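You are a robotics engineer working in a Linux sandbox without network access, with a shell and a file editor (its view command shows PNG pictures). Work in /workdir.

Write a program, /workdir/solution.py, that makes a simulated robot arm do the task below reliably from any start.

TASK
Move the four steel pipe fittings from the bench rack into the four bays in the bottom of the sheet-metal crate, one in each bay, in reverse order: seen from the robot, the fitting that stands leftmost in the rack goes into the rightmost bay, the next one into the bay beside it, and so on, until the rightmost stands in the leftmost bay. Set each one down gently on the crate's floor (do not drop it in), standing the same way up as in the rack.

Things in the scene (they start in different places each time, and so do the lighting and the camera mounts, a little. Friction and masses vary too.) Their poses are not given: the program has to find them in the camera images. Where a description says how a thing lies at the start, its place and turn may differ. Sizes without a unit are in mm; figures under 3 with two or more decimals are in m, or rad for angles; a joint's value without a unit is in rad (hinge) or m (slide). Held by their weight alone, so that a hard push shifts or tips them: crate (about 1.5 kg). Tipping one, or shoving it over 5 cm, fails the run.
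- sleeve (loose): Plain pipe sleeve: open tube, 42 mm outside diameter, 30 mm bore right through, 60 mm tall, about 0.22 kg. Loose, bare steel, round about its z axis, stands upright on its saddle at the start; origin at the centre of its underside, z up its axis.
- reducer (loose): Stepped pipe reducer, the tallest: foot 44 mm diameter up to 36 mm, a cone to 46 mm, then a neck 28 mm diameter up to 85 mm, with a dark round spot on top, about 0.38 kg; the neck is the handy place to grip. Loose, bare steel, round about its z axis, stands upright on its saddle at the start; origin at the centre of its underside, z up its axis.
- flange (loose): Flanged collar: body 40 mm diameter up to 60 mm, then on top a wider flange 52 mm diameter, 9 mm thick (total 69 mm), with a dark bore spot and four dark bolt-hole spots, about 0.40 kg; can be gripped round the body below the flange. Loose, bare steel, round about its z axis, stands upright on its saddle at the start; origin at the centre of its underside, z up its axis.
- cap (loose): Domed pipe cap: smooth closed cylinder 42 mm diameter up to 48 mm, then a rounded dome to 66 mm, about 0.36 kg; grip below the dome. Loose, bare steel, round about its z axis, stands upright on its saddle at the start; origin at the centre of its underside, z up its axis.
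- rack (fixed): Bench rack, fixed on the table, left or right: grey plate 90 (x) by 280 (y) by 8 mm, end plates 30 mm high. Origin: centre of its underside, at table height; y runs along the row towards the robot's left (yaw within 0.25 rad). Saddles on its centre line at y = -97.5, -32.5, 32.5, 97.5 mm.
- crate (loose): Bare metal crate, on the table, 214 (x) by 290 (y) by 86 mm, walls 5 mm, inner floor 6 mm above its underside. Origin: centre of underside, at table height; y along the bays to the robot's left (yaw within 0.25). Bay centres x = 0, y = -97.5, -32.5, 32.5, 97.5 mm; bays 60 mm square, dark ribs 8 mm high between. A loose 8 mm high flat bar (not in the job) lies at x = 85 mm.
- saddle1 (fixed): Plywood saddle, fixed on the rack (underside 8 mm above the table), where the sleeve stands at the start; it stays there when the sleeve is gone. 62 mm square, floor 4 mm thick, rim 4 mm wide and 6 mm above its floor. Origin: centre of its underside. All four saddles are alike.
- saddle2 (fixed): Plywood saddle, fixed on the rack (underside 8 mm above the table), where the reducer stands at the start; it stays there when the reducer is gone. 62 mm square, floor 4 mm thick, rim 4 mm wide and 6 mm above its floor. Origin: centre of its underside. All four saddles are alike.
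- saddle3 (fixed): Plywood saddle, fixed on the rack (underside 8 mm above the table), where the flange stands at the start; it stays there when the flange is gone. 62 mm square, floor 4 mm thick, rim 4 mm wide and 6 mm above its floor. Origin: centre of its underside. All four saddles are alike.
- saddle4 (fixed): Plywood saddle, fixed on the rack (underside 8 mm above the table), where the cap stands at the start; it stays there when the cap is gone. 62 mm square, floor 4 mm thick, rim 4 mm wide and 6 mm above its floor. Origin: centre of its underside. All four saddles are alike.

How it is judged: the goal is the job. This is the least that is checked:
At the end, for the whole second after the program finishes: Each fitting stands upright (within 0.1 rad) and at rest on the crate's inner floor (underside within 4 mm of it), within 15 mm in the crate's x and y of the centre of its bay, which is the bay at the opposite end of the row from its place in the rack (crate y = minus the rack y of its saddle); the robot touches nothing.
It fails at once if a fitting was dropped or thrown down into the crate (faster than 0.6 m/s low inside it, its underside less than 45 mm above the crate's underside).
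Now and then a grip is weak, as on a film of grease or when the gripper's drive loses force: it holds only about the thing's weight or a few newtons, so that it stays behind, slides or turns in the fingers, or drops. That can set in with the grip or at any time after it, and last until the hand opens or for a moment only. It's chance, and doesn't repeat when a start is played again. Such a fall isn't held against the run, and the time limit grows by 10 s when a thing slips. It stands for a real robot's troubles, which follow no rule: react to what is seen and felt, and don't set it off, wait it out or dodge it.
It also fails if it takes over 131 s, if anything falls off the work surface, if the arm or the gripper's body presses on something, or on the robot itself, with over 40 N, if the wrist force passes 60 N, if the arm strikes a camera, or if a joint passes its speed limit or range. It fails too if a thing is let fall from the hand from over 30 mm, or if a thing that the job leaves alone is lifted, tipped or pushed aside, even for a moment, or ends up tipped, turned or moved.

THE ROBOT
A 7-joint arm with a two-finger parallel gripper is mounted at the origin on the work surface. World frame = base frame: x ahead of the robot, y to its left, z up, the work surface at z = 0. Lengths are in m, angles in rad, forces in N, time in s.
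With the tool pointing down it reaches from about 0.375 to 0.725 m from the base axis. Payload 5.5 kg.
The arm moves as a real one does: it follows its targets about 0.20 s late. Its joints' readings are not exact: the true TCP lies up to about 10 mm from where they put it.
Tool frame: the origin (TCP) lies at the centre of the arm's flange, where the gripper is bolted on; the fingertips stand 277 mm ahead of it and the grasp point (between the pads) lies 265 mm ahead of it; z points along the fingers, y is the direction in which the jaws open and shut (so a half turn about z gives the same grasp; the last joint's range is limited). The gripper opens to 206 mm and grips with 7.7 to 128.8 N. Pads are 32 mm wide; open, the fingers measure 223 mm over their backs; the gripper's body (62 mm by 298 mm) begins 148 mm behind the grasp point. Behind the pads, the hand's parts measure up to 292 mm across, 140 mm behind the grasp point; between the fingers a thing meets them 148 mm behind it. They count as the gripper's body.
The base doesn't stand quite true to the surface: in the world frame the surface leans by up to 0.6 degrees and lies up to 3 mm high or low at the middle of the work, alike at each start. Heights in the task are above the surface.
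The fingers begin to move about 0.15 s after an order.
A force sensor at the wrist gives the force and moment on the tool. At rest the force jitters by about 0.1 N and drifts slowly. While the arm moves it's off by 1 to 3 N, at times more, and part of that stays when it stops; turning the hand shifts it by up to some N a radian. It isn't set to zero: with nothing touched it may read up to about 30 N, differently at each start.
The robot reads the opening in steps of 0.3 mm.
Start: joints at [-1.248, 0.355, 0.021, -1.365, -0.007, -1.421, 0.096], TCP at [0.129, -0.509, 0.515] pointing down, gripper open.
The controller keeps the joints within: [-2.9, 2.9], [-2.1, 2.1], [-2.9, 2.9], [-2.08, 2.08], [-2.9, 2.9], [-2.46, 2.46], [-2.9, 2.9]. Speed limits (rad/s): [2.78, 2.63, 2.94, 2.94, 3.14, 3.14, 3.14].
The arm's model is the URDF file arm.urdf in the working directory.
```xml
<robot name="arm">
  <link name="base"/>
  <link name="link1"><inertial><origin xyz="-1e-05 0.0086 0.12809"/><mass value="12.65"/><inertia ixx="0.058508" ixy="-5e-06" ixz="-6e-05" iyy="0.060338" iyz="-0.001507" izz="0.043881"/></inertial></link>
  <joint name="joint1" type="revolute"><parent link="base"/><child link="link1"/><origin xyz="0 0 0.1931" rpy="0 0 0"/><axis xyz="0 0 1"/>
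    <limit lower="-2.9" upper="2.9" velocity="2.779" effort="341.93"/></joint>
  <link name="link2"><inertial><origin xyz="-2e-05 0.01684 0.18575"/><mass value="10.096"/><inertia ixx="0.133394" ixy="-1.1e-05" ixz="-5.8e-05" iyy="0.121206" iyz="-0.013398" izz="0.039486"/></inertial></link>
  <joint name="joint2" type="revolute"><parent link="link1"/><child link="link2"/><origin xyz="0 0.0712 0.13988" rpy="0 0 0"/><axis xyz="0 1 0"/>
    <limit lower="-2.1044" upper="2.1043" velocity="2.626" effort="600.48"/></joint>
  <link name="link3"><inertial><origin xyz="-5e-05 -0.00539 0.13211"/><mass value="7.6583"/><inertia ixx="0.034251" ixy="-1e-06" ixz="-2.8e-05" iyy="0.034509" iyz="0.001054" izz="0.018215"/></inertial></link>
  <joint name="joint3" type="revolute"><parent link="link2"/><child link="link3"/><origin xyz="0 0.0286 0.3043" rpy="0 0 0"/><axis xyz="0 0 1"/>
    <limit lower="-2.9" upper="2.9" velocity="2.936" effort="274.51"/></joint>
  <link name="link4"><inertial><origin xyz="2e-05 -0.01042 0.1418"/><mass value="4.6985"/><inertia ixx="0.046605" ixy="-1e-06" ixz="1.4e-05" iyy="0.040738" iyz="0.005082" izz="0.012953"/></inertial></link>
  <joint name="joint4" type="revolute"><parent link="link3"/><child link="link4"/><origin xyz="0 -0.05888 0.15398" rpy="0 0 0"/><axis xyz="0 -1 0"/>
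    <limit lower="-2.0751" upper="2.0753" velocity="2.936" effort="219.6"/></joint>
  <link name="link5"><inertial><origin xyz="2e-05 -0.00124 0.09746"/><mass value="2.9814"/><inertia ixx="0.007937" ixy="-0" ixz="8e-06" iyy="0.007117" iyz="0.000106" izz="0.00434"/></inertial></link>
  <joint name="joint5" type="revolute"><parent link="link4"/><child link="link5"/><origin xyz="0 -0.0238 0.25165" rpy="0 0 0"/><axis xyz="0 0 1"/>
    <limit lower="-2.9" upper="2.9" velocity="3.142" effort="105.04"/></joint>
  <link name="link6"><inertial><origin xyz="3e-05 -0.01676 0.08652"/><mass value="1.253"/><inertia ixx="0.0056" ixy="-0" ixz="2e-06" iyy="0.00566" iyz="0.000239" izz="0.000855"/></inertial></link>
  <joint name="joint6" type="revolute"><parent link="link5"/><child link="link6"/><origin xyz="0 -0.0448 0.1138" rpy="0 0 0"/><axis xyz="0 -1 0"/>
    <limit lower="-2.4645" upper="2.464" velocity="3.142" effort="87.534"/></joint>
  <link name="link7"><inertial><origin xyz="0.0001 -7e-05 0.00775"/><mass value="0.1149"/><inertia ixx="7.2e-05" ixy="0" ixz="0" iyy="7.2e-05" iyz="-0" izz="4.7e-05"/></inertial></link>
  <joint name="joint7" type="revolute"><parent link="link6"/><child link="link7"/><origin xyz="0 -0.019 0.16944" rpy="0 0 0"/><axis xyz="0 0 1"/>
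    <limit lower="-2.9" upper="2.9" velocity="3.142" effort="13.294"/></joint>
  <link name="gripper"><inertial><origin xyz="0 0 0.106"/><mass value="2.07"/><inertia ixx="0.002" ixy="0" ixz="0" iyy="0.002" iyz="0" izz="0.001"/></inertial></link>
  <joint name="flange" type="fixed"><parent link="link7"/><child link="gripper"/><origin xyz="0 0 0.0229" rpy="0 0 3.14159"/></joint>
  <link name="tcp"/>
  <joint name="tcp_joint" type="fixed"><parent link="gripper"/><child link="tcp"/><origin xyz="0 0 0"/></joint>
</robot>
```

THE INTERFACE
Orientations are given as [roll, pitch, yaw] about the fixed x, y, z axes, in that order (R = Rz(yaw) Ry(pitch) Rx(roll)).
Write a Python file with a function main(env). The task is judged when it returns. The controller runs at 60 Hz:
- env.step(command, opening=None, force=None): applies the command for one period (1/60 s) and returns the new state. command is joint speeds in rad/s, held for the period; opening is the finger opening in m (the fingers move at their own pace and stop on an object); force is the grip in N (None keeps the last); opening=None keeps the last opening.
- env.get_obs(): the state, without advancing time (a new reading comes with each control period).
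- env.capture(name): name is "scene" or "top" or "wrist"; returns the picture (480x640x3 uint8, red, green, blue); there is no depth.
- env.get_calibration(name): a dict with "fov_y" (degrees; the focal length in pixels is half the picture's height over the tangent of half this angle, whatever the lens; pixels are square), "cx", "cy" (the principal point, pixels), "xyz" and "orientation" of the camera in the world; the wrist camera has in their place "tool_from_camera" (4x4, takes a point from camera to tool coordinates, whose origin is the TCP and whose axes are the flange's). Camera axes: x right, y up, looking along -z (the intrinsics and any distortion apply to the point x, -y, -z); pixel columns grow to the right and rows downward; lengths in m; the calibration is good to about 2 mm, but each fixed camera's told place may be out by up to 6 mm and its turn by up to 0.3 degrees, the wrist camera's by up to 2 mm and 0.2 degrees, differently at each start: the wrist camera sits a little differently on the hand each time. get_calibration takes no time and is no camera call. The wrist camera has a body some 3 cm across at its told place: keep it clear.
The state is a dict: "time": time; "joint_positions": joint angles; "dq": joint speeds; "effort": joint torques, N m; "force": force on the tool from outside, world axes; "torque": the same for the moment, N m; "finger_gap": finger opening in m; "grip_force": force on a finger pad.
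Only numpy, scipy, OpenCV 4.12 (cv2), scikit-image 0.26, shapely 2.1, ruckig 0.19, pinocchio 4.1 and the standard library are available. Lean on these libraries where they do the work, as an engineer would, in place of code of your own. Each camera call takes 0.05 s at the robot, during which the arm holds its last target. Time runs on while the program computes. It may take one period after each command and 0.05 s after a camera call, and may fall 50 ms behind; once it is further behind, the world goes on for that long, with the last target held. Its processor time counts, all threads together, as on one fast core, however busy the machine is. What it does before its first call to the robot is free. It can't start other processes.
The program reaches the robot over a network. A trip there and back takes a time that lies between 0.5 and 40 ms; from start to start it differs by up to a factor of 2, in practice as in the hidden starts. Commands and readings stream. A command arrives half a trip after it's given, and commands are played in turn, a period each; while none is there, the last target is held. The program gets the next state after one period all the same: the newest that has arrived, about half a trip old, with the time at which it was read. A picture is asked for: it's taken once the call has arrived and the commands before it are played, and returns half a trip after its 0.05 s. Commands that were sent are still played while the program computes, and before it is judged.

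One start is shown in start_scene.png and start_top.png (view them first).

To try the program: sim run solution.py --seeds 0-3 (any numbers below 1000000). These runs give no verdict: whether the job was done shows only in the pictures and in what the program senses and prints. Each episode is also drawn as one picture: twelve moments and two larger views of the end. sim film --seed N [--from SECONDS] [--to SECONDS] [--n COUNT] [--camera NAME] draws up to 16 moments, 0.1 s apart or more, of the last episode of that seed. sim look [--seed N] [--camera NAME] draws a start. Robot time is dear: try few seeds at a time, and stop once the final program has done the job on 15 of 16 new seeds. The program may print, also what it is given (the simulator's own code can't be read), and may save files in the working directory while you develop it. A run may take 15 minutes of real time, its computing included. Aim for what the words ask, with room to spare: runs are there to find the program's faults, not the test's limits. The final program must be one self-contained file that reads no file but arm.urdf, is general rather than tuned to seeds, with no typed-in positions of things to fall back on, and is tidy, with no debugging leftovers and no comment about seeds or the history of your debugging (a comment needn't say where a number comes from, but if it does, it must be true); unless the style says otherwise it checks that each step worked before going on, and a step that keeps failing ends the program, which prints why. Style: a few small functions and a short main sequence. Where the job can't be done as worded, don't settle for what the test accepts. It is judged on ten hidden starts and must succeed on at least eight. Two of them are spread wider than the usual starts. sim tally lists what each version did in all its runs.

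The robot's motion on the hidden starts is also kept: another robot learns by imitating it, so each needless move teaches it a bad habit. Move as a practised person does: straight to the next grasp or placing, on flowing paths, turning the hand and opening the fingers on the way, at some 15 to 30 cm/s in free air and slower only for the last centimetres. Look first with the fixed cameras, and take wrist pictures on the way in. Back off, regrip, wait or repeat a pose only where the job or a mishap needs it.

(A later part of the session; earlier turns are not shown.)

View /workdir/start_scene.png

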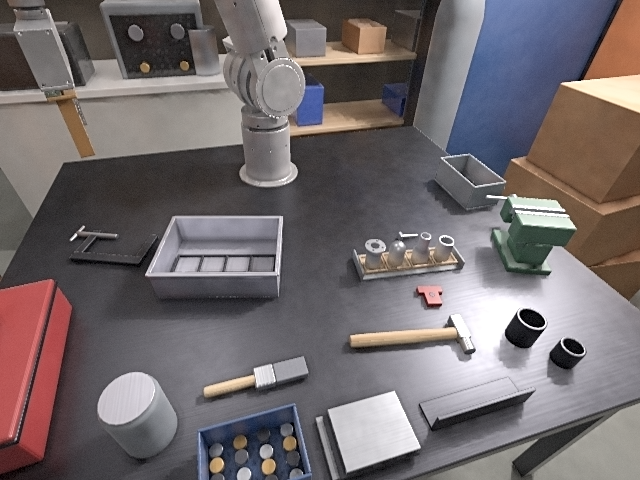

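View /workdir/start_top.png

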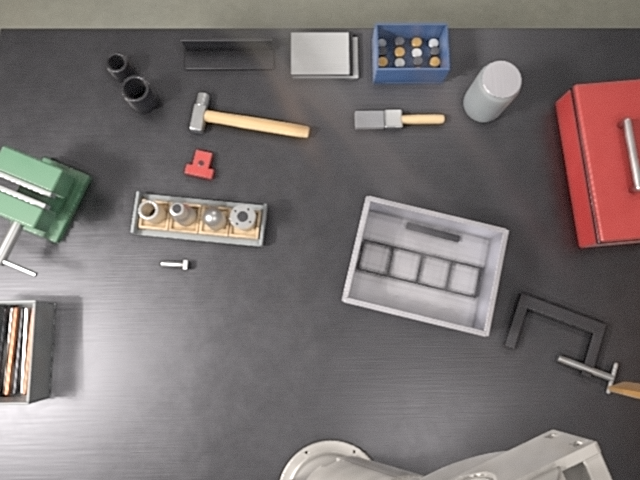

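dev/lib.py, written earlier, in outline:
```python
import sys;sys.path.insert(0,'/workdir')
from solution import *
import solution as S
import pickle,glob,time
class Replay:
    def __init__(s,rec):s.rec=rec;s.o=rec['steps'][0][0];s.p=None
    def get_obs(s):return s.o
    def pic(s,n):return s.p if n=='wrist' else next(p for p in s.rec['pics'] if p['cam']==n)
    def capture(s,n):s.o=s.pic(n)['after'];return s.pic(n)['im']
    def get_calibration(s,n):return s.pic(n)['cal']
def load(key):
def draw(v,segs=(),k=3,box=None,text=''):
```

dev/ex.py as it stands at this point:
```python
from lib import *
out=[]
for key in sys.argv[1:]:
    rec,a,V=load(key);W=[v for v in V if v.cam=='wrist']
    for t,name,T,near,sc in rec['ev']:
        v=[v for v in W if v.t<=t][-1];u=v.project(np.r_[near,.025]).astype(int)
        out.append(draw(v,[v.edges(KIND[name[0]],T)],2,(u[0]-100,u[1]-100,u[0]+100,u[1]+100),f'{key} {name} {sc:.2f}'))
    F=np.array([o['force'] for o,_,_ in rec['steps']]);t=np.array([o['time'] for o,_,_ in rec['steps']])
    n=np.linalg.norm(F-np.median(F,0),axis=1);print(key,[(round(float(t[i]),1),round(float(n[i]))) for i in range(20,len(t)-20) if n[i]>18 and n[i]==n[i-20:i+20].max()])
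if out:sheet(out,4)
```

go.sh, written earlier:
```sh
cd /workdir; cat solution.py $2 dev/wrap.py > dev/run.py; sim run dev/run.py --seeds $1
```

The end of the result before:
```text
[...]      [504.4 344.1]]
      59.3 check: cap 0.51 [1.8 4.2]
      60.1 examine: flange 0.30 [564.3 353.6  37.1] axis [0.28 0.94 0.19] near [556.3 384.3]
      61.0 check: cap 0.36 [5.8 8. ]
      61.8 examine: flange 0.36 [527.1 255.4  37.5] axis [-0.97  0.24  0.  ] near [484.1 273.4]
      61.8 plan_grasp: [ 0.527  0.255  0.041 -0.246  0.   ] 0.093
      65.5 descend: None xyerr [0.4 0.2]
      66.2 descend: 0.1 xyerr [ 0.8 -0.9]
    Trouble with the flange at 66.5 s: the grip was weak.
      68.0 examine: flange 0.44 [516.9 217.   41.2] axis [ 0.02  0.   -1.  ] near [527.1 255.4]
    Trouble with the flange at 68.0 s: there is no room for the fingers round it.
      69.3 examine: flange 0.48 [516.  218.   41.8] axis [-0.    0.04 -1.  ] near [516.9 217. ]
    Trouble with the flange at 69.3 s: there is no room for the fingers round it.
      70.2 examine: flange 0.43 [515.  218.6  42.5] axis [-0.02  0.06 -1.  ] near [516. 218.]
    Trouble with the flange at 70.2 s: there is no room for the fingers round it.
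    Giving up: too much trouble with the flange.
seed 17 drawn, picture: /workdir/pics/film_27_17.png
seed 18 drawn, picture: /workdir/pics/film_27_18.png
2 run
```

```bash
cd /workdir; cat > dev/t25.py <<'E'
from lib import *
out=[]
for key in sys.argv[1:]:
    rec,a,V=load(key);T=[v for v in V if v.cam=='top'];W=[v for v in V if v.cam=='wrist' and v.t>T[1].t]
    d=draw(T[1],k=2,box=(100,100,540,340));out+=[d]
    T[1].image=np.clip(cv2.absdiff(T[1].image,T[0].image).astype(int)*4,0,255).astype(np.uint8);out+=[draw(T[1],k=2,box=(100,100,540,340))]
sheet(out,2,'b.png')
E
python3 dev/t25.py 2293 8658 2006 2265; python3 dev/ex.py 2293 8658 2265
```

View /workdir/b.png

View /workdir/a.png

```text
2293 [(8.9, 25), (13.4, 28), (18.2, 30), (22.2, 30)]
8658 [(10.4, 24), (18.9, 27), (51.1, 25), (55.5, 26), (60.0, 26), (66.9, 26)]
2265 []
```

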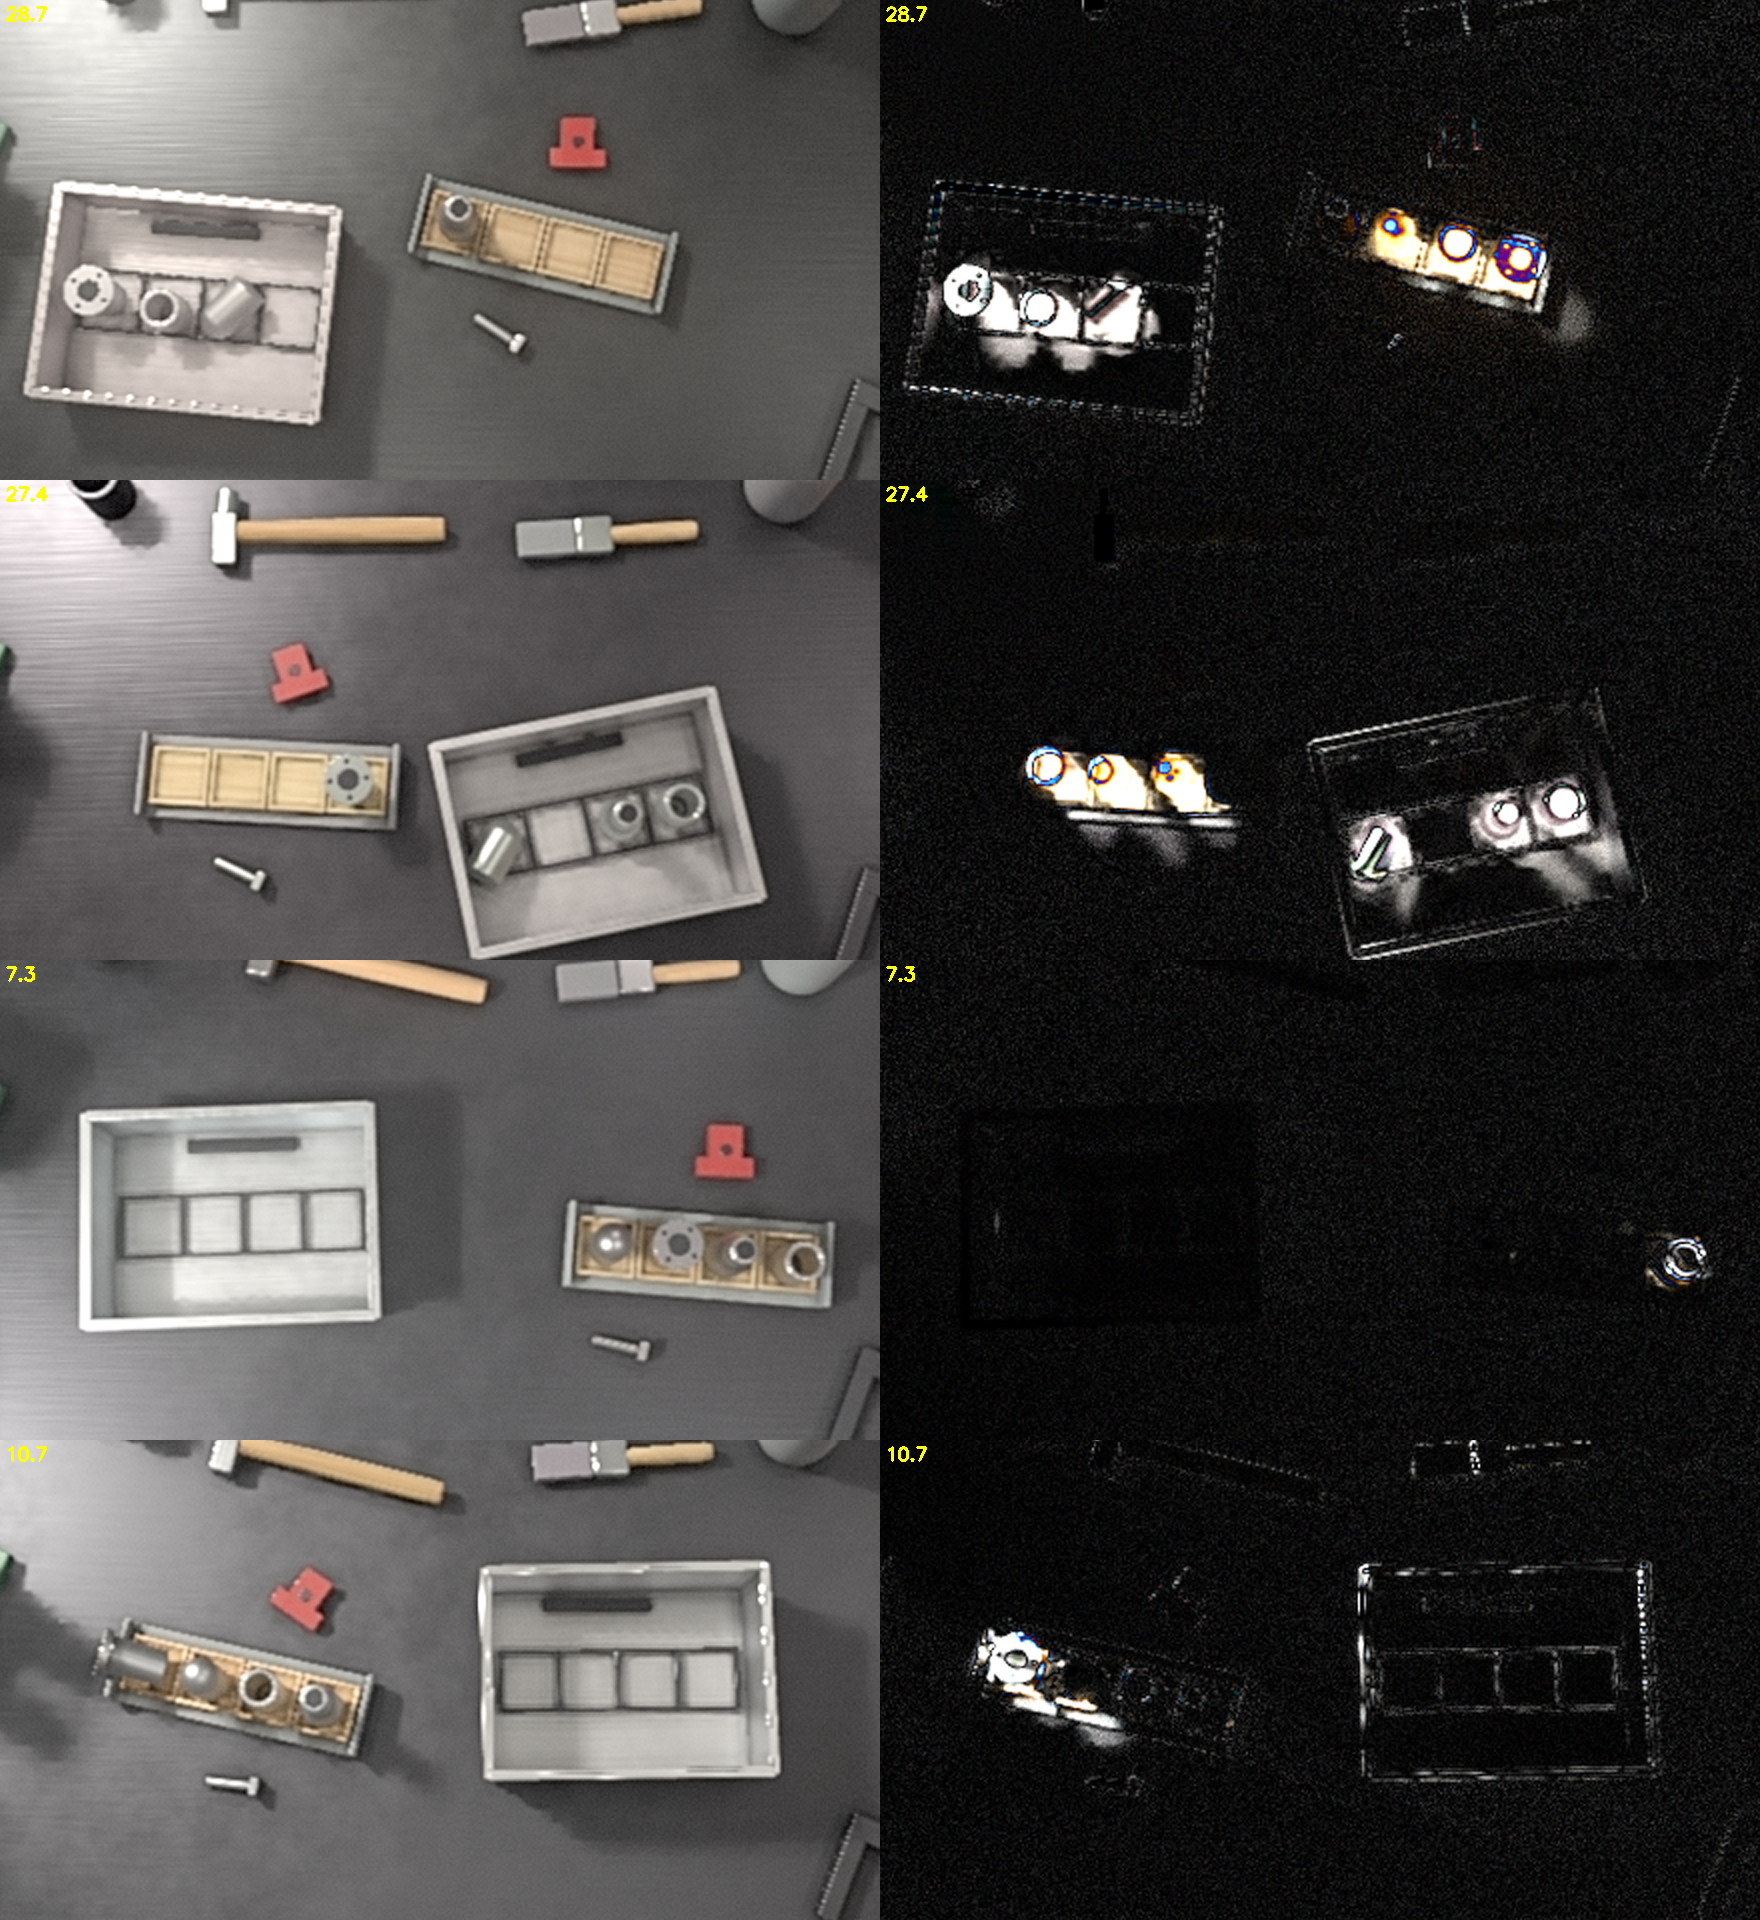

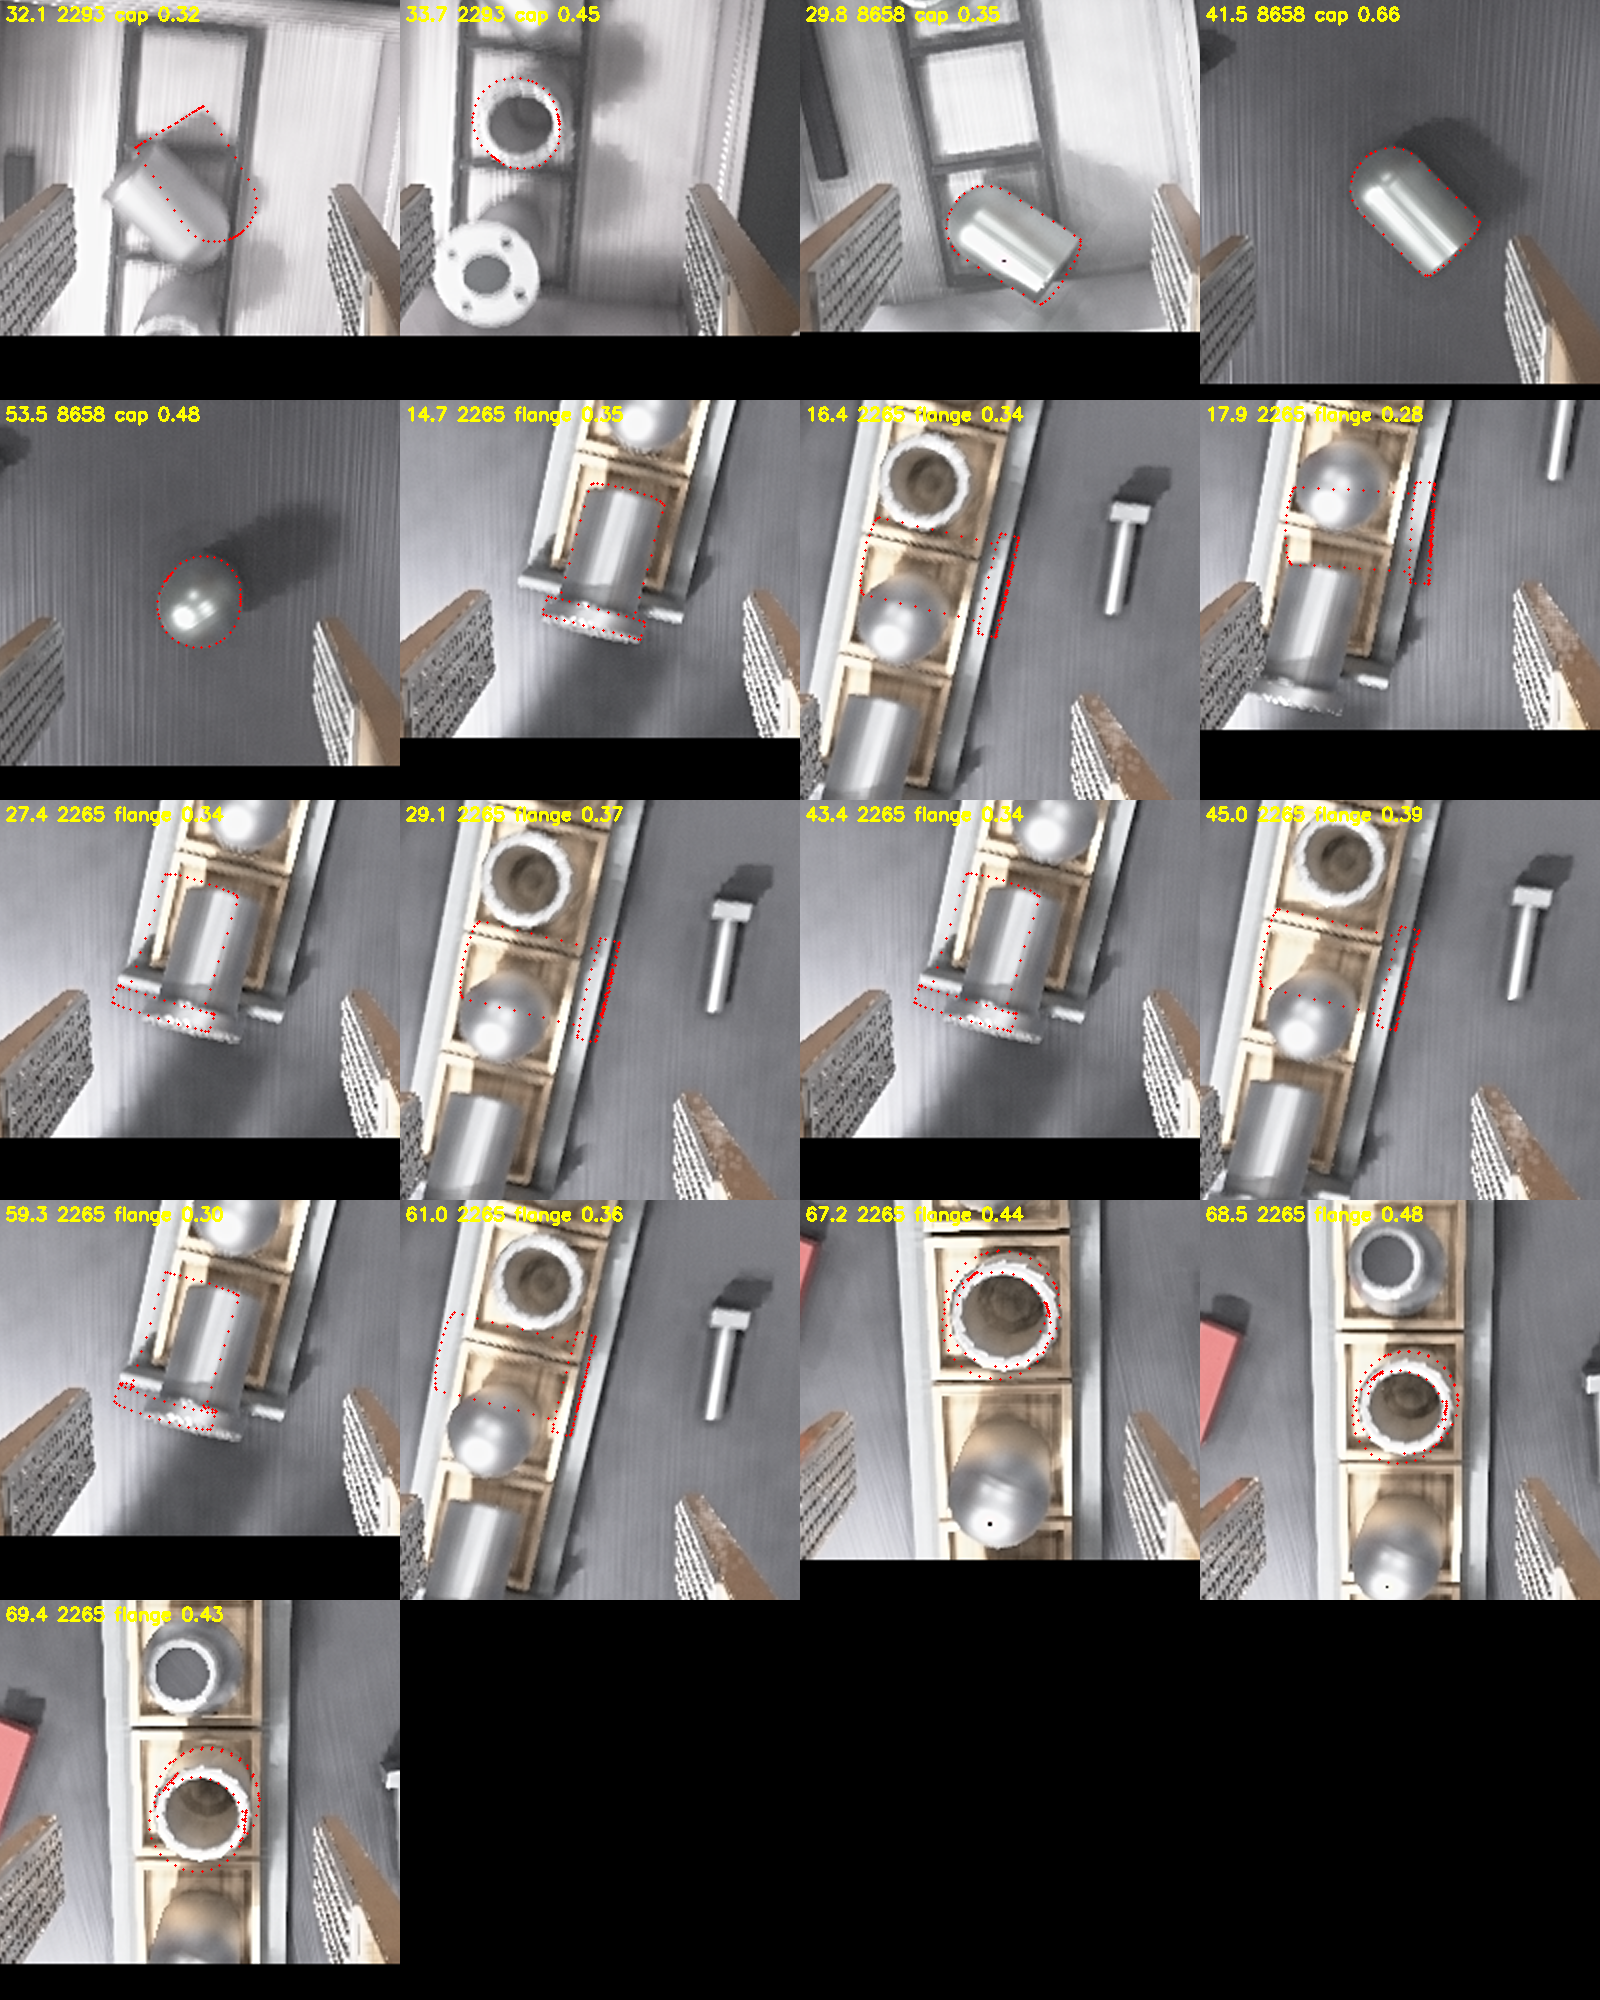

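```bash
cd /workdir && cat -n solution.py | sed -n 1,420p
```

```bash
cd /workdir && cat -n solution.py | sed -n 420,900p
```

```bash
cd /workdir && for f in dev/go.sh dev/wrap.py dev/fault.py dev/lib.py dev/t24.py dev/t25.py dev/ex.py; do echo "#### $f"; cat $f; done; sim tally | tail -40
```

```text
     1	"""Move four pipe fittings from the rack into the bays of the crate, in reverse order.
     2	
     3	The fixed cameras find the rack and the crate. A wrist picture on each way in corrects
     4	them, and each fitting is set down by touch. A fitting that slips is gripped again; one
     5	that falls is looked for and, if need be, stood up on a free part of the bench.
     6	"""
     7	import time
     8	from collections import deque
     9	from dataclasses import dataclass
    10	from functools import cached_property
    11	from types import SimpleNamespace
    12	
    13	import cv2
    14	import numpy as np
    15	import pinocchio as pin
    16	import shapely
    17	from numpy.lib.stride_tricks import sliding_window_view
    18	from ruckig import ControlInterface, InputParameter, OutputParameter, Ruckig, Synchronization
    19	from scipy.interpolate import CubicHermiteSpline
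    20	from scipy.optimize import linear_sum_assignment, lsq_linear, minimize
    21	from scipy.spatial.transform import Rotation
    22	
    23	cv2.setNumThreads(1)
    24	
    25	DT = 1 / 60
    26	PICTURE_AGE = 0.06                       # against the reading that comes with it
    27	GRASP_POINT, FINGERTIP = 0.265, 0.012    # ahead of the flange; ahead of the grasp point
    28	SPEED, CLIMB, CREEP = 0.28, 0.2, 0.010
    29	CRUISE = 0.135                           # travelling height of whatever hangs lowest
    30	FINGER, PAD = 0.0085, 0.032              # a finger's thickness and width
    31	OPENING, ROOMY = 0.086, 0.005            # the usual opening; ample room beside a finger
    32	GRIP, HARD_GRIP = 13.0, 40.0             # with GRIP the pads give before anything is pressed hard
    33	TOUCH, BUMP = 5.0, 20.0                  # changes of the wrist force
    34	SEEN = 0.25                              # least edge score that counts as a sighting
    35	MISHAPS = 8
    36	
    37	ROW = np.array([-0.0975, -0.0325, 0.0325, 0.0975])    # y of the saddles and of the bays
    38	SADDLE_FLOOR, SADDLE_RIM = 0.012, 0.018
    39	CRATE_FLOOR, RIB_TOP, CRATE_TOP = 0.006, 0.014, 0.086
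    40	INNER, LIP = (0.102, 0.140), (0.1115, 0.1495)         # half sizes of the crate's rim
    41	FACETED = 0.975                          # the fittings look this much slimmer than their size
    42	UP = np.array([0.0, 0.0, 1.0])
    43	
    44	
    45	class Mishap(Exception):
    46	    """A step did not work."""
    47	
    48	
    49	# ---------------------------------------------------------------- geometry and models
    50	
    51	def pose(xyz=(0, 0, 0), rotvec=(0, 0, 0)):
    52	    T = np.eye(4)
    53	    T[:3, :3], T[:3, 3] = pin.exp3(np.array(rotvec, float)), xyz
    54	    return T
    55	
    56	
    57	def pointing(xyz, axis):
    58	    """The pose at xyz whose z axis runs along `axis`."""
    59	    heading, lean = np.arctan2(axis[1], axis[0]), np.arctan2(np.hypot(*axis[:2]), axis[2])
    60	    return pose(xyz, lean * np.array([-np.sin(heading), np.cos(heading), 0]))
    61	
    62	
    63	def turned(yaw, tilt):
    64	    """The hand's attitude: jaws along `yaw`, fingers tilted about the jaws' axis."""
    65	    return pose(rotvec=yaw * UP) @ pose(rotvec=(tilt, 0, 0))
    66	
    67	
    68	def apply(T, points):
    69	    return np.asarray(points) @ T[:3, :3].T + T[:3, 3]
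    70	
    71	
    72	def local(T, points):
    73	    return (points - T[:3, 3]) @ T[:3, :3]
    74	
    75	
    76	def yaw_of(T):
    77	    return np.arctan2(T[1, 0], T[0, 0])
    78	
    79	
    80	def line(a, b):
    81	    points = np.linspace(a, b, 2 + int(np.linalg.norm(np.subtract(b, a)) / 0.009))
    82	    return np.stack([points[:-1], points[1:]], 1)
    83	
    84	
    85	def corners(half_x, half_y, z=0.0, y=0.0):
    86	    return [(i * half_x, y + j * half_y, z) for i, j in ((1, 1), (-1, 1), (-1, -1), (1, -1))]
    87	
    88	
    89	def rectangle(*size):
    90	    points = corners(*size)
    91	    return np.vstack([line(points[i - 1], points[i]) for i in range(4)])
    92	
    93	
    94	def footprint(T, points):
    95	    return shapely.convex_hull(shapely.multipoints(apply(T, points).reshape(-1, 3)[:, :2]))
    96	
    97	
    98	class Rack:
    99	    """The rack's edges, each running with its brighter side on the left."""
   100	    signed = True
   101	    lines = np.vstack([rectangle(0.031, 0.031, SADDLE_RIM, y) for y in ROW]
   102	                      + [rectangle(0.027, 0.027, SADDLE_RIM, y)[:, ::-1] for y in ROW]
   103	                      + [rectangle(0.045, 0.0025, 0.030, y) for y in (-0.1375, 0.1375)]
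   104	                      + [line((x, -3 * x, 0.008), (x, 3 * x, 0.008)) for x in (-0.045, 0.045)])
   105	
   106	    def edges(self, eye):
   107	        return self.lines
   108	
   109	
   110	class Crate:
   111	    """The edges of the crate's ribs and rim, each with its brighter side on the left."""
   112	    signed = True
   113	    ribs = np.vstack([rectangle(0.030, 0.030, RIB_TOP, y) for y in ROW]
   114	                     + [rectangle(0.035, 0.1325, RIB_TOP)[:, ::-1]])
   115	    rim = np.vstack([rectangle(*LIP, CRATE_TOP), rectangle(*INNER, CRATE_TOP)[:, ::-1]])
   116	
   117	    def edges(self, eye):
   118	        ribs = self.ribs.copy()
   119	        flank_shows = (np.cross(UP, ribs[:, 1] - ribs[:, 0]) * (eye - ribs[:, 0])).sum(1) > 0
   120	        ribs[flank_shows, :, 2] = CRATE_FLOOR
   121	        return np.vstack([ribs, self.rim])
   122	
   123	
   124	class Shape:
   125	    """A turned part, with its origin at half height. The profile runs from the middle of
   126	    the underside to the middle of the top as (radius, height, shows as a ring), in mm."""
   127	    signed = False
   128	
   129	    def __init__(self, name, grasp, width, profile):
   130	        self.name, self.grasp, self.width = name, grasp, width
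   131	        rings = [profile[0]]
   132	        for a, b in zip(profile, profile[1:]):
   133	            between = np.linspace(a, b, 2 + int((b[1] - a[1]) / 8))[1:-1]
   134	            rings += [(r, z, 0) for r, z, _ in between] + [b]
   135	        r, z, marked = np.array(rings).T
   136	        self.half = z[-1] / 2000
   137	        self.r, self.z, self.marked = FACETED * r / 1000, z / 1000 - self.half, marked[1:-1, None] > 0
   138	        self.ringed = marked[z == z[-1]].any()
   139	        self.seen = SEEN + 0.1 * self.ringed
   140	        self.whole = SimpleNamespace(signed=False, edges=self.all_edges)
   141	        turn = np.linspace(0, 2 * np.pi, 33)
   142	        self.mesh = m = np.stack([np.outer(self.r, np.cos(turn)), np.outer(self.r, np.sin(turn)),
   143	                                  np.outer(self.z, np.ones_like(turn))], -1)
   144	        self.normals = np.cross(m[1:, 1:] - m[:-1, :-1], m[1:, :-1] - m[:-1, 1:])
   145	
   146	    def edges(self, eye):
   147	        """The edges to go by. Seen from above, a foot mirrors its floor and misleads."""
   148	        edges = self.all_edges(eye)
   149	        return edges[edges[:, 0, 2] > 0] if self.ringed and eye[2] > 1.5 * np.hypot(*eye[:2]) else edges
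   150	
   151	    def all_edges(self, eye):
   152	        """The outline and the rings that show from `eye`."""
   153	        m = self.mesh
   154	        front = ((eye - m[:-1, :-1]) * self.normals).sum(-1) > 0
   155	        ring = (front[1:] != front[:-1]) | (self.marked & front[1:])
   156	        flank = front != np.roll(front, 1, 1)
   157	        edges = np.vstack([np.stack([m[1:-1, :-1], m[1:-1, 1:]], 2)[ring],
   158	                           np.stack([m[:-1, :-1], m[1:, :-1]], 2)[flank]])
   159	        rays = edges.mean(1)[:, None] + np.arange(0.004, 0.08, 0.004)[:, None] * eye / np.linalg.norm(eye)
   160	        hidden = np.hypot(rays[..., 0], rays[..., 1]) < np.interp(rays[..., 2], self.z, self.r, 0, 0) - 0.001
   161	        return edges[~hidden.any(1)]
   162	
   163	    def lowest(self, T):
   164	        return apply(T, self.mesh)[..., 2].min()
   165	
   166	    def on_axis(self, T, height):
   167	        return apply(T, (height - self.half) * UP)
   168	
   169	
   170	RACK, CRATE = Rack(), Crate()
   171	SLEEVE, REDUCER, FLANGE, CAP = SHAPES = (
   172	    Shape("sleeve", 0.032, 0.042,
   173	          [(0, 0, 0), (15, 0, 1), (21, 0, 1), (21, 59, 0), (20, 60, 1), (16, 60, 1), (0, 60, 0)]),
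   174	    Shape("reducer", 0.064, 0.028,
   175	          [(0, 0, 0), (22, 0, 1), (22, 36, 0), (14, 46, 0), (14, 84, 0), (13, 85, 1), (10, 85, 1), (0, 85, 0)]),
   176	    Shape("flange", 0.032, 0.052,
   177	          [(0, 0, 0), (20, 0, 1), (20, 60, 0), (26, 60, 1), (26, 69, 1), (12, 69, 1), (0, 69, 0)]),
   178	    Shape("cap", 0.032, 0.042,
   179	          [(0, 0, 0), (21, 0, 1)] + [(21 * np.cos(a), 48 + 18 * np.sin(a), 0) for a in np.linspace(0, np.pi / 2, 7)]),
   180	)
   181	
   182	
   183	# ---------------------------------------------------------------- seeing
   184	
   185	class View:
   186	    """A picture and the place of its camera; fits the models' edges to the picture's.
   187	    `tick` is called often during a fit, so that the arm can be kept moving."""
   188	
   189	    def __init__(self, image, calibration, flange=None, tick=lambda: None):
   190	        if flange is None:
   191	            T = pose(calibration["xyz"], Rotation.from_euler("xyz", calibration["orientation"]).as_rotvec())
   192	        else:
   193	            T = flange @ calibration["tool_from_camera"]
   194	        self.image, self.flange, self.tick = image, flange, tick
   195	        self.eye, self.R = T[:3, 3], T[:3, :3] * [1, -1, -1]
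   196	        self.focal = len(image) / 2 / np.tan(np.radians(calibration["fov_y"]) / 2)
   197	        self.centre = np.array([calibration["cx"], calibration["cy"]])
   198	        if flange is not None:    # the gripper's body fills the foot of a wrist picture
   199	            self.image = image[:int(self.project(apply(flange, (0.032, 0, 0.117)))[1])]
   200	        smooth = cv2.GaussianBlur(self.image.astype(np.float32), (0, 0), 0.8)
   201	        self.gradient = [cv2.Sobel(smooth, -1, *order, scale=1 / 8) for order in ((1, 0), (0, 1))]
   202	
   203	    @staticmethod
   204	    def grey(image):
   205	        return cv2.transform(image, np.full((1, 3), 1 / 3))
   206	
   207	    @cached_property
   208	    def steps(self):
   209	        """For each pixel, the way in which it gets brighter; longer for a clearer edge."""
   210	        gx, gy = map(self.grey, self.gradient)
   211	        size = cv2.magnitude(gx, gy) + 10
   212	        return cv2.merge([gx / size, gy / size])
   213	
   214	    @cached_property
   215	    def lines(self):
   216	        """For each pixel, twice the angle of its colour edge; longer for a clearer edge."""
   217	        gx, gy = self.gradient
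   218	        xx, yy, xy = map(self.grey, (gx * gx, gy * gy, gx * gy))
   219	        size = np.sqrt(xx + yy) + 1e-3
   220	        size *= size + 5
   221	        return cv2.merge([(yy - xx) / size, -2 * xy / size])
   222	
   223	    def project(self, points):
   224	        p = (points - self.eye) @ self.R
   225	        return p[..., :2] / p[..., 2:] * self.focal + self.centre
   226	
   227	    def at_height(self, pixel, z):
   228	        ray = self.R @ np.append((pixel - self.centre) / self.focal, 1)
   229	        return self.eye + ray * (z - self.eye[2]) / ray[2]
   230	
   231	    def edges(self, model, T):
   232	        return apply(T, model.edges(local(T, self.eye)))
   233	
   234	    def samples(self, model, edges):
   235	        """Where to look for each edge, what to expect there, and the share that is in view."""
   236	        self.tick()
   237	        ends = self.project(edges.reshape(-1, 3)).astype(np.float32).view(np.complex64).reshape(-1, 2)
   238	        at, along = (ends[:, 0] + ends[:, 1]) / 2, ends[:, 1] - ends[:, 0]
   239	        length = abs(along) + 1e-6
   240	        expected = (-1j * along if model.signed else along * along / length) / length.sum()
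   241	        height, width = self.image.shape[:2]
   242	        inside = (at.real > 0) & (at.real < width - 1) & (at.imag > 0) & (at.imag < height - 1)
   243	        at, expected = (a.view(np.float32).reshape(-1, 2) for a in (at, expected))
   244	        return at, expected, inside, length[inside].sum() / length.sum()
   245	
   246	    def play_down(self, model, T):
   247	        """Weaken the edges that belong to a known thing, lest they pass for a fitting's."""
   248	        weight = np.ones(self.image.shape[:2], np.float32)
   249	        cv2.polylines(weight, self.project(self.edges(model, T)).round().astype(np.int32), False, 0.3, 3)
   250	        self.lines = self.lines * weight[..., None]
   251	
   252	    def shows(self, model, T):
   253	        return self.samples(model, self.edges(model, T))[3] > 0.9
   254	
   255	    def search(self, model, T, radius):
   256	        """The best level shift of T within `radius`, and its score."""
   257	        n = int(np.ceil(radius * self.focal / np.linalg.norm(T[:3, 3] - self.eye)))
   258	        edges = self.edges(model, T)
   259	        at, expected, inside, _ = self.samples(model, edges)
   260	        if not inside.any():
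   261	            return 0.0, T
   262	        at = np.round(at[inside]).astype(int)
   263	        u, v = (at - at.min(0)).T
   264	        field = cv2.warpAffine(self.steps if model.signed else self.lines, np.c_[np.eye(2), n - at.min(0)],
   265	                               (u.max() + 2 * n + 1, v.max() + 2 * n + 1), flags=cv2.INTER_NEAREST)
   266	        windows = sliding_window_view(field, (2 * n + 1, 2 * n + 1, 2))[v, u].reshape(len(u), -1)
   267	        both = expected[inside].T @ windows
   268	        scores = both[0, 0::2] + both[1, 1::2]
   269	        row, column = divmod(scores.argmax(), 2 * n + 1)
   270	        middle = edges[inside].mean((0, 1))
   271	        shift = self.at_height(self.project(middle) + [column - n, row - n], middle[2]) - middle
   272	        return scores.max(), pose(shift) @ T
   273	
   274	    def polish(self, model, T, free):
   275	        """Improve T along the `free` ones of (x, y, z, rx, ry, rz); also returns the score."""
   276	        edges = self.edges(model, T) - T[:3, 3]
   277	        field = self.steps if model.signed else self.lines
   278	        units = np.diag([0.001, 0.001, 0.003, 0.04, 0.04, 0.01 if model.signed else 0.04])[list(free)]
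   279	
   280	        def change(x):
   281	            return pose(T[:3, 3]) @ pose(*(x @ units).reshape(2, 3))
   282	
   283	        def cost(x):
   284	            at, expected, _, _ = self.samples(model, apply(change(x), edges))
   285	            return -np.vdot(cv2.remap(field, at[None], None, cv2.INTER_LINEAR), expected)
   286	
   287	        simplex = np.vstack([np.zeros(len(free)), np.eye(len(free))])
   288	        result = minimize(cost, simplex[0], method="Nelder-Mead",
   289	                          options=dict(initial_simplex=simplex, xatol=0.1, fatol=1e-3, maxfev=120))
   290	        in_view = self.samples(model, apply(change(result.x), edges))[3]
   291	        return -result.fun / max(in_view, 0.2 if model.signed else 0.7), change(result.x) @ pose(-T[:3, 3]) @ T
   292	
   293	    def fit(self, model, guesses, radius, free=(0, 1), tries=1):
   294	        """The score and the pose of the best fit near any of the guesses."""
   295	        rough = ranked(self.search(model, T, radius) for T in guesses)
   296	        return ranked(self.polish(model, T, free) for _, T in rough[:tries])[0]
   297	
   298	
   299	def ranked(scored):
   300	    return sorted(scored, key=lambda entry: -entry[0])
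   301	
   302	
   303	def fixed_view(env, name):
   304	    return View(env.capture(name), env.get_calibration(name))
   305	
   306	
   307	CELL = 0.003
   308	GRID = np.stack(np.meshgrid(np.arange(0.12, 0.88, CELL), np.arange(-0.62, 0.62, CELL), indexing="ij"), -1)
   309	
   310	
   311	def plan(view, z):
   312	    """The picture redrawn on GRID, as a plan of the bench at height z."""
   313	    at = view.project(np.dstack([GRID, np.full(GRID.shape[:2], z)])).astype(np.float32)
   314	    return cv2.remap(view.image, at, None, cv2.INTER_LINEAR, borderMode=cv2.BORDER_REPLICATE).astype(np.float32)
   315	
   316	
   317	def woodiness(image):
   318	    red, green, blue = cv2.split(image.astype(np.float32))
   319	    return np.clip((np.minimum(red, 1.25 * green) - blue) / (red + 30), 0, 0.3)
   320	
   321	
   322	def find_pattern(name, *layers):
   323	    """The pose at which each layer's pattern(x, y) best matches that layer's plan."""
   324	    x, y = np.mgrid[-40:41, -54:55] * CELL
   325	    grain = 0.02 * (np.indices(GRID.shape[:2]).sum(0) % 2).astype(np.float32)    # so that blank areas score nothing
   326	    found = []
   327	    for yaw in np.arange(-0.42, 0.43, 0.035):
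   328	        u, v = np.cos(yaw) * x + np.sin(yaw) * y, np.cos(yaw) * y - np.sin(yaw) * x
   329	        scores = sum(cv2.matchTemplate(chart + grain, cv2.GaussianBlur(np.float32(pattern(u, v)), (0, 0), 0.8),
   330	                                       cv2.TM_CCOEFF_NORMED) for chart, pattern in layers) / len(layers)
   331	        _, score, _, (j, i) = cv2.minMaxLoc(scores)
   332	        found.append((score, pose((*GRID[i + 40, j + 54], 0), yaw * UP)))
   333	    score, T = ranked(found)[0]
   334	    if score < SEEN:
   335	        raise Mishap(f"the top camera does not show the {name}")
   336	    return T
   337	
   338	
   339	def find_rack_and_crate(top):
   340	    def from_cell(x, y):
   341	        return np.maximum(abs(x), abs(y[..., None] - ROW).min(-1))
   342	
   343	    floor = plan(top, RIB_TOP)
   344	    ribs = cv2.morphologyEx(np.log(View.grey(floor) + 20), cv2.MORPH_BLACKHAT, np.ones((5, 5)))
   345	    rim = cv2.morphologyEx(np.log(View.grey(plan(top, CRATE_TOP)) + 20), cv2.MORPH_GRADIENT, np.ones((3, 3)))
   346	    rack = find_pattern("rack", (woodiness(floor), lambda x, y: abs(from_cell(x, y) - 0.026) < 0.005))
   347	    crate = find_pattern("crate", (ribs.clip(0, 0.5), lambda x, y: abs(from_cell(x, y) - 0.0325) < CELL),
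   348	                         (rim.clip(0, 0.5), lambda x, y: abs(np.maximum(abs(x) - LIP[0], abs(y) - LIP[1])) < CELL))
   349	    return rack, crate
   350	
   351	
   352	def relocate(view, model, T):
   353	    """Correct the pose of the rack or the crate from a wrist picture."""
   354	    guesses = [pose(z * UP) @ T @ pose(rotvec=yaw * UP) for z in (-0.007, 0, 0.007) for yaw in (-0.02, 0, 0.02)]
   355	    score, T = view.fit(model, guesses, 0.024, (0, 1, 2, 5), tries=3)
   356	    if score < SEEN:
   357	        raise Mishap(f"the wrist camera does not show the {type(model).__name__.lower()}")
   358	    return T
   359	
   360	
   361	@dataclass(eq=False)
   362	class Fitting:
   363	    slot: int                   # its saddle, counted from the robot's right
   364	    shape: Shape = None
   365	    pose: np.ndarray = None     # where it was last seen or put
   366	    state: str = "racked"       # racked, loose (to be looked at closely), lost or placed
   367	    laid_out: bool = False      # put on a free spot, to be stood up
   368	
   369	    @property
   370	    def upright(self):
   371	        return self.pose[2, 2] > 0.8
   372	
   373	    @property
   374	    def ready_to_turn(self):
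   375	        """Lies on a free spot, across the arm's reach."""
   376	        outward = self.pose[:2, 3] / np.linalg.norm(self.pose[:2, 3])
   377	        return self.laid_out and abs(self.pose[2, 2]) < 0.5 and abs(self.pose[:2, 2] @ outward) < 0.5
   378	
   379	
   380	class Bench:
   381	    """What is known of the rack, the crate and the fittings."""
   382	
   383	    def __init__(self, env):
   384	        self.first_top = self.top = fixed_view(env, "top")
   385	        self.rack, self.crate = find_rack_and_crate(self.top)
   386	        self.fittings = [Fitting(slot) for slot in range(4)]
   387	        if self.crate[1, 3] < self.rack[1, 3]:    # start at the far ends of rack and crate
   388	            self.fittings.reverse()
   389	        self.likeness = np.zeros((4, 4))          # of each saddle's fitting to each shape
   390	        for view in self.top, fixed_view(env, "scene"):
   391	            self.identify(view, view.fit(RACK, [self.rack], 0.02)[1], 1)
   392	
   393	    def saddle(self, slot, shape, rack):
   394	        return rack @ pose((0, ROW[slot], SADDLE_FLOOR + shape.half))
   395	
   396	    def bay(self, fitting):
   397	        return self.crate @ pose((0, -ROW[fitting.slot], CRATE_FLOOR + fitting.shape.half))
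   398	
   399	    def identify(self, view, rack, weight):
   400	        """Weigh up which fitting stands on which saddle."""
   401	        racked = [f for f in self.fittings if f.state == "racked"]
   402	        kinds = [k for k, shape in enumerate(SHAPES) if all(f in racked or f.shape is not shape for f in self.fittings)]
   403	        for f in racked:
   404	            if view.shows(FLANGE, self.saddle(f.slot, FLANGE, rack)):
   405	                for k in kinds:
   406	                    score = view.search(SHAPES[k], self.saddle(f.slot, SHAPES[k], rack), 0.005)[0]
   407	                    self.likeness[f.slot, k] += weight * score
   408	        choice = linear_sum_assignment(self.likeness[np.ix_([f.slot for f in racked], kinds)], maximize=True)[1]
   409	        for f, k in zip(racked, choice):
   410	            f.shape = SHAPES[kinds[k]]
   411	            f.pose = self.saddle(f.slot, f.shape, self.rack)
   412	
   413	    def ground(self, xy):
   414	        """Whether xy is in the crate, on the rack or on the bare bench (None)."""
   415	        if (abs(local(self.crate, [*xy, 0])[:2]) < INNER).all():
   416	            return CRATE
   417	        return RACK if (abs(local(self.rack, [*xy, 0])[:2]) < (0.045, 0.14)).all() else None
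   418	
   419	    def floor(self, xy, standing=True):
   420	        """The height of what a fitting at xy rests on."""
```

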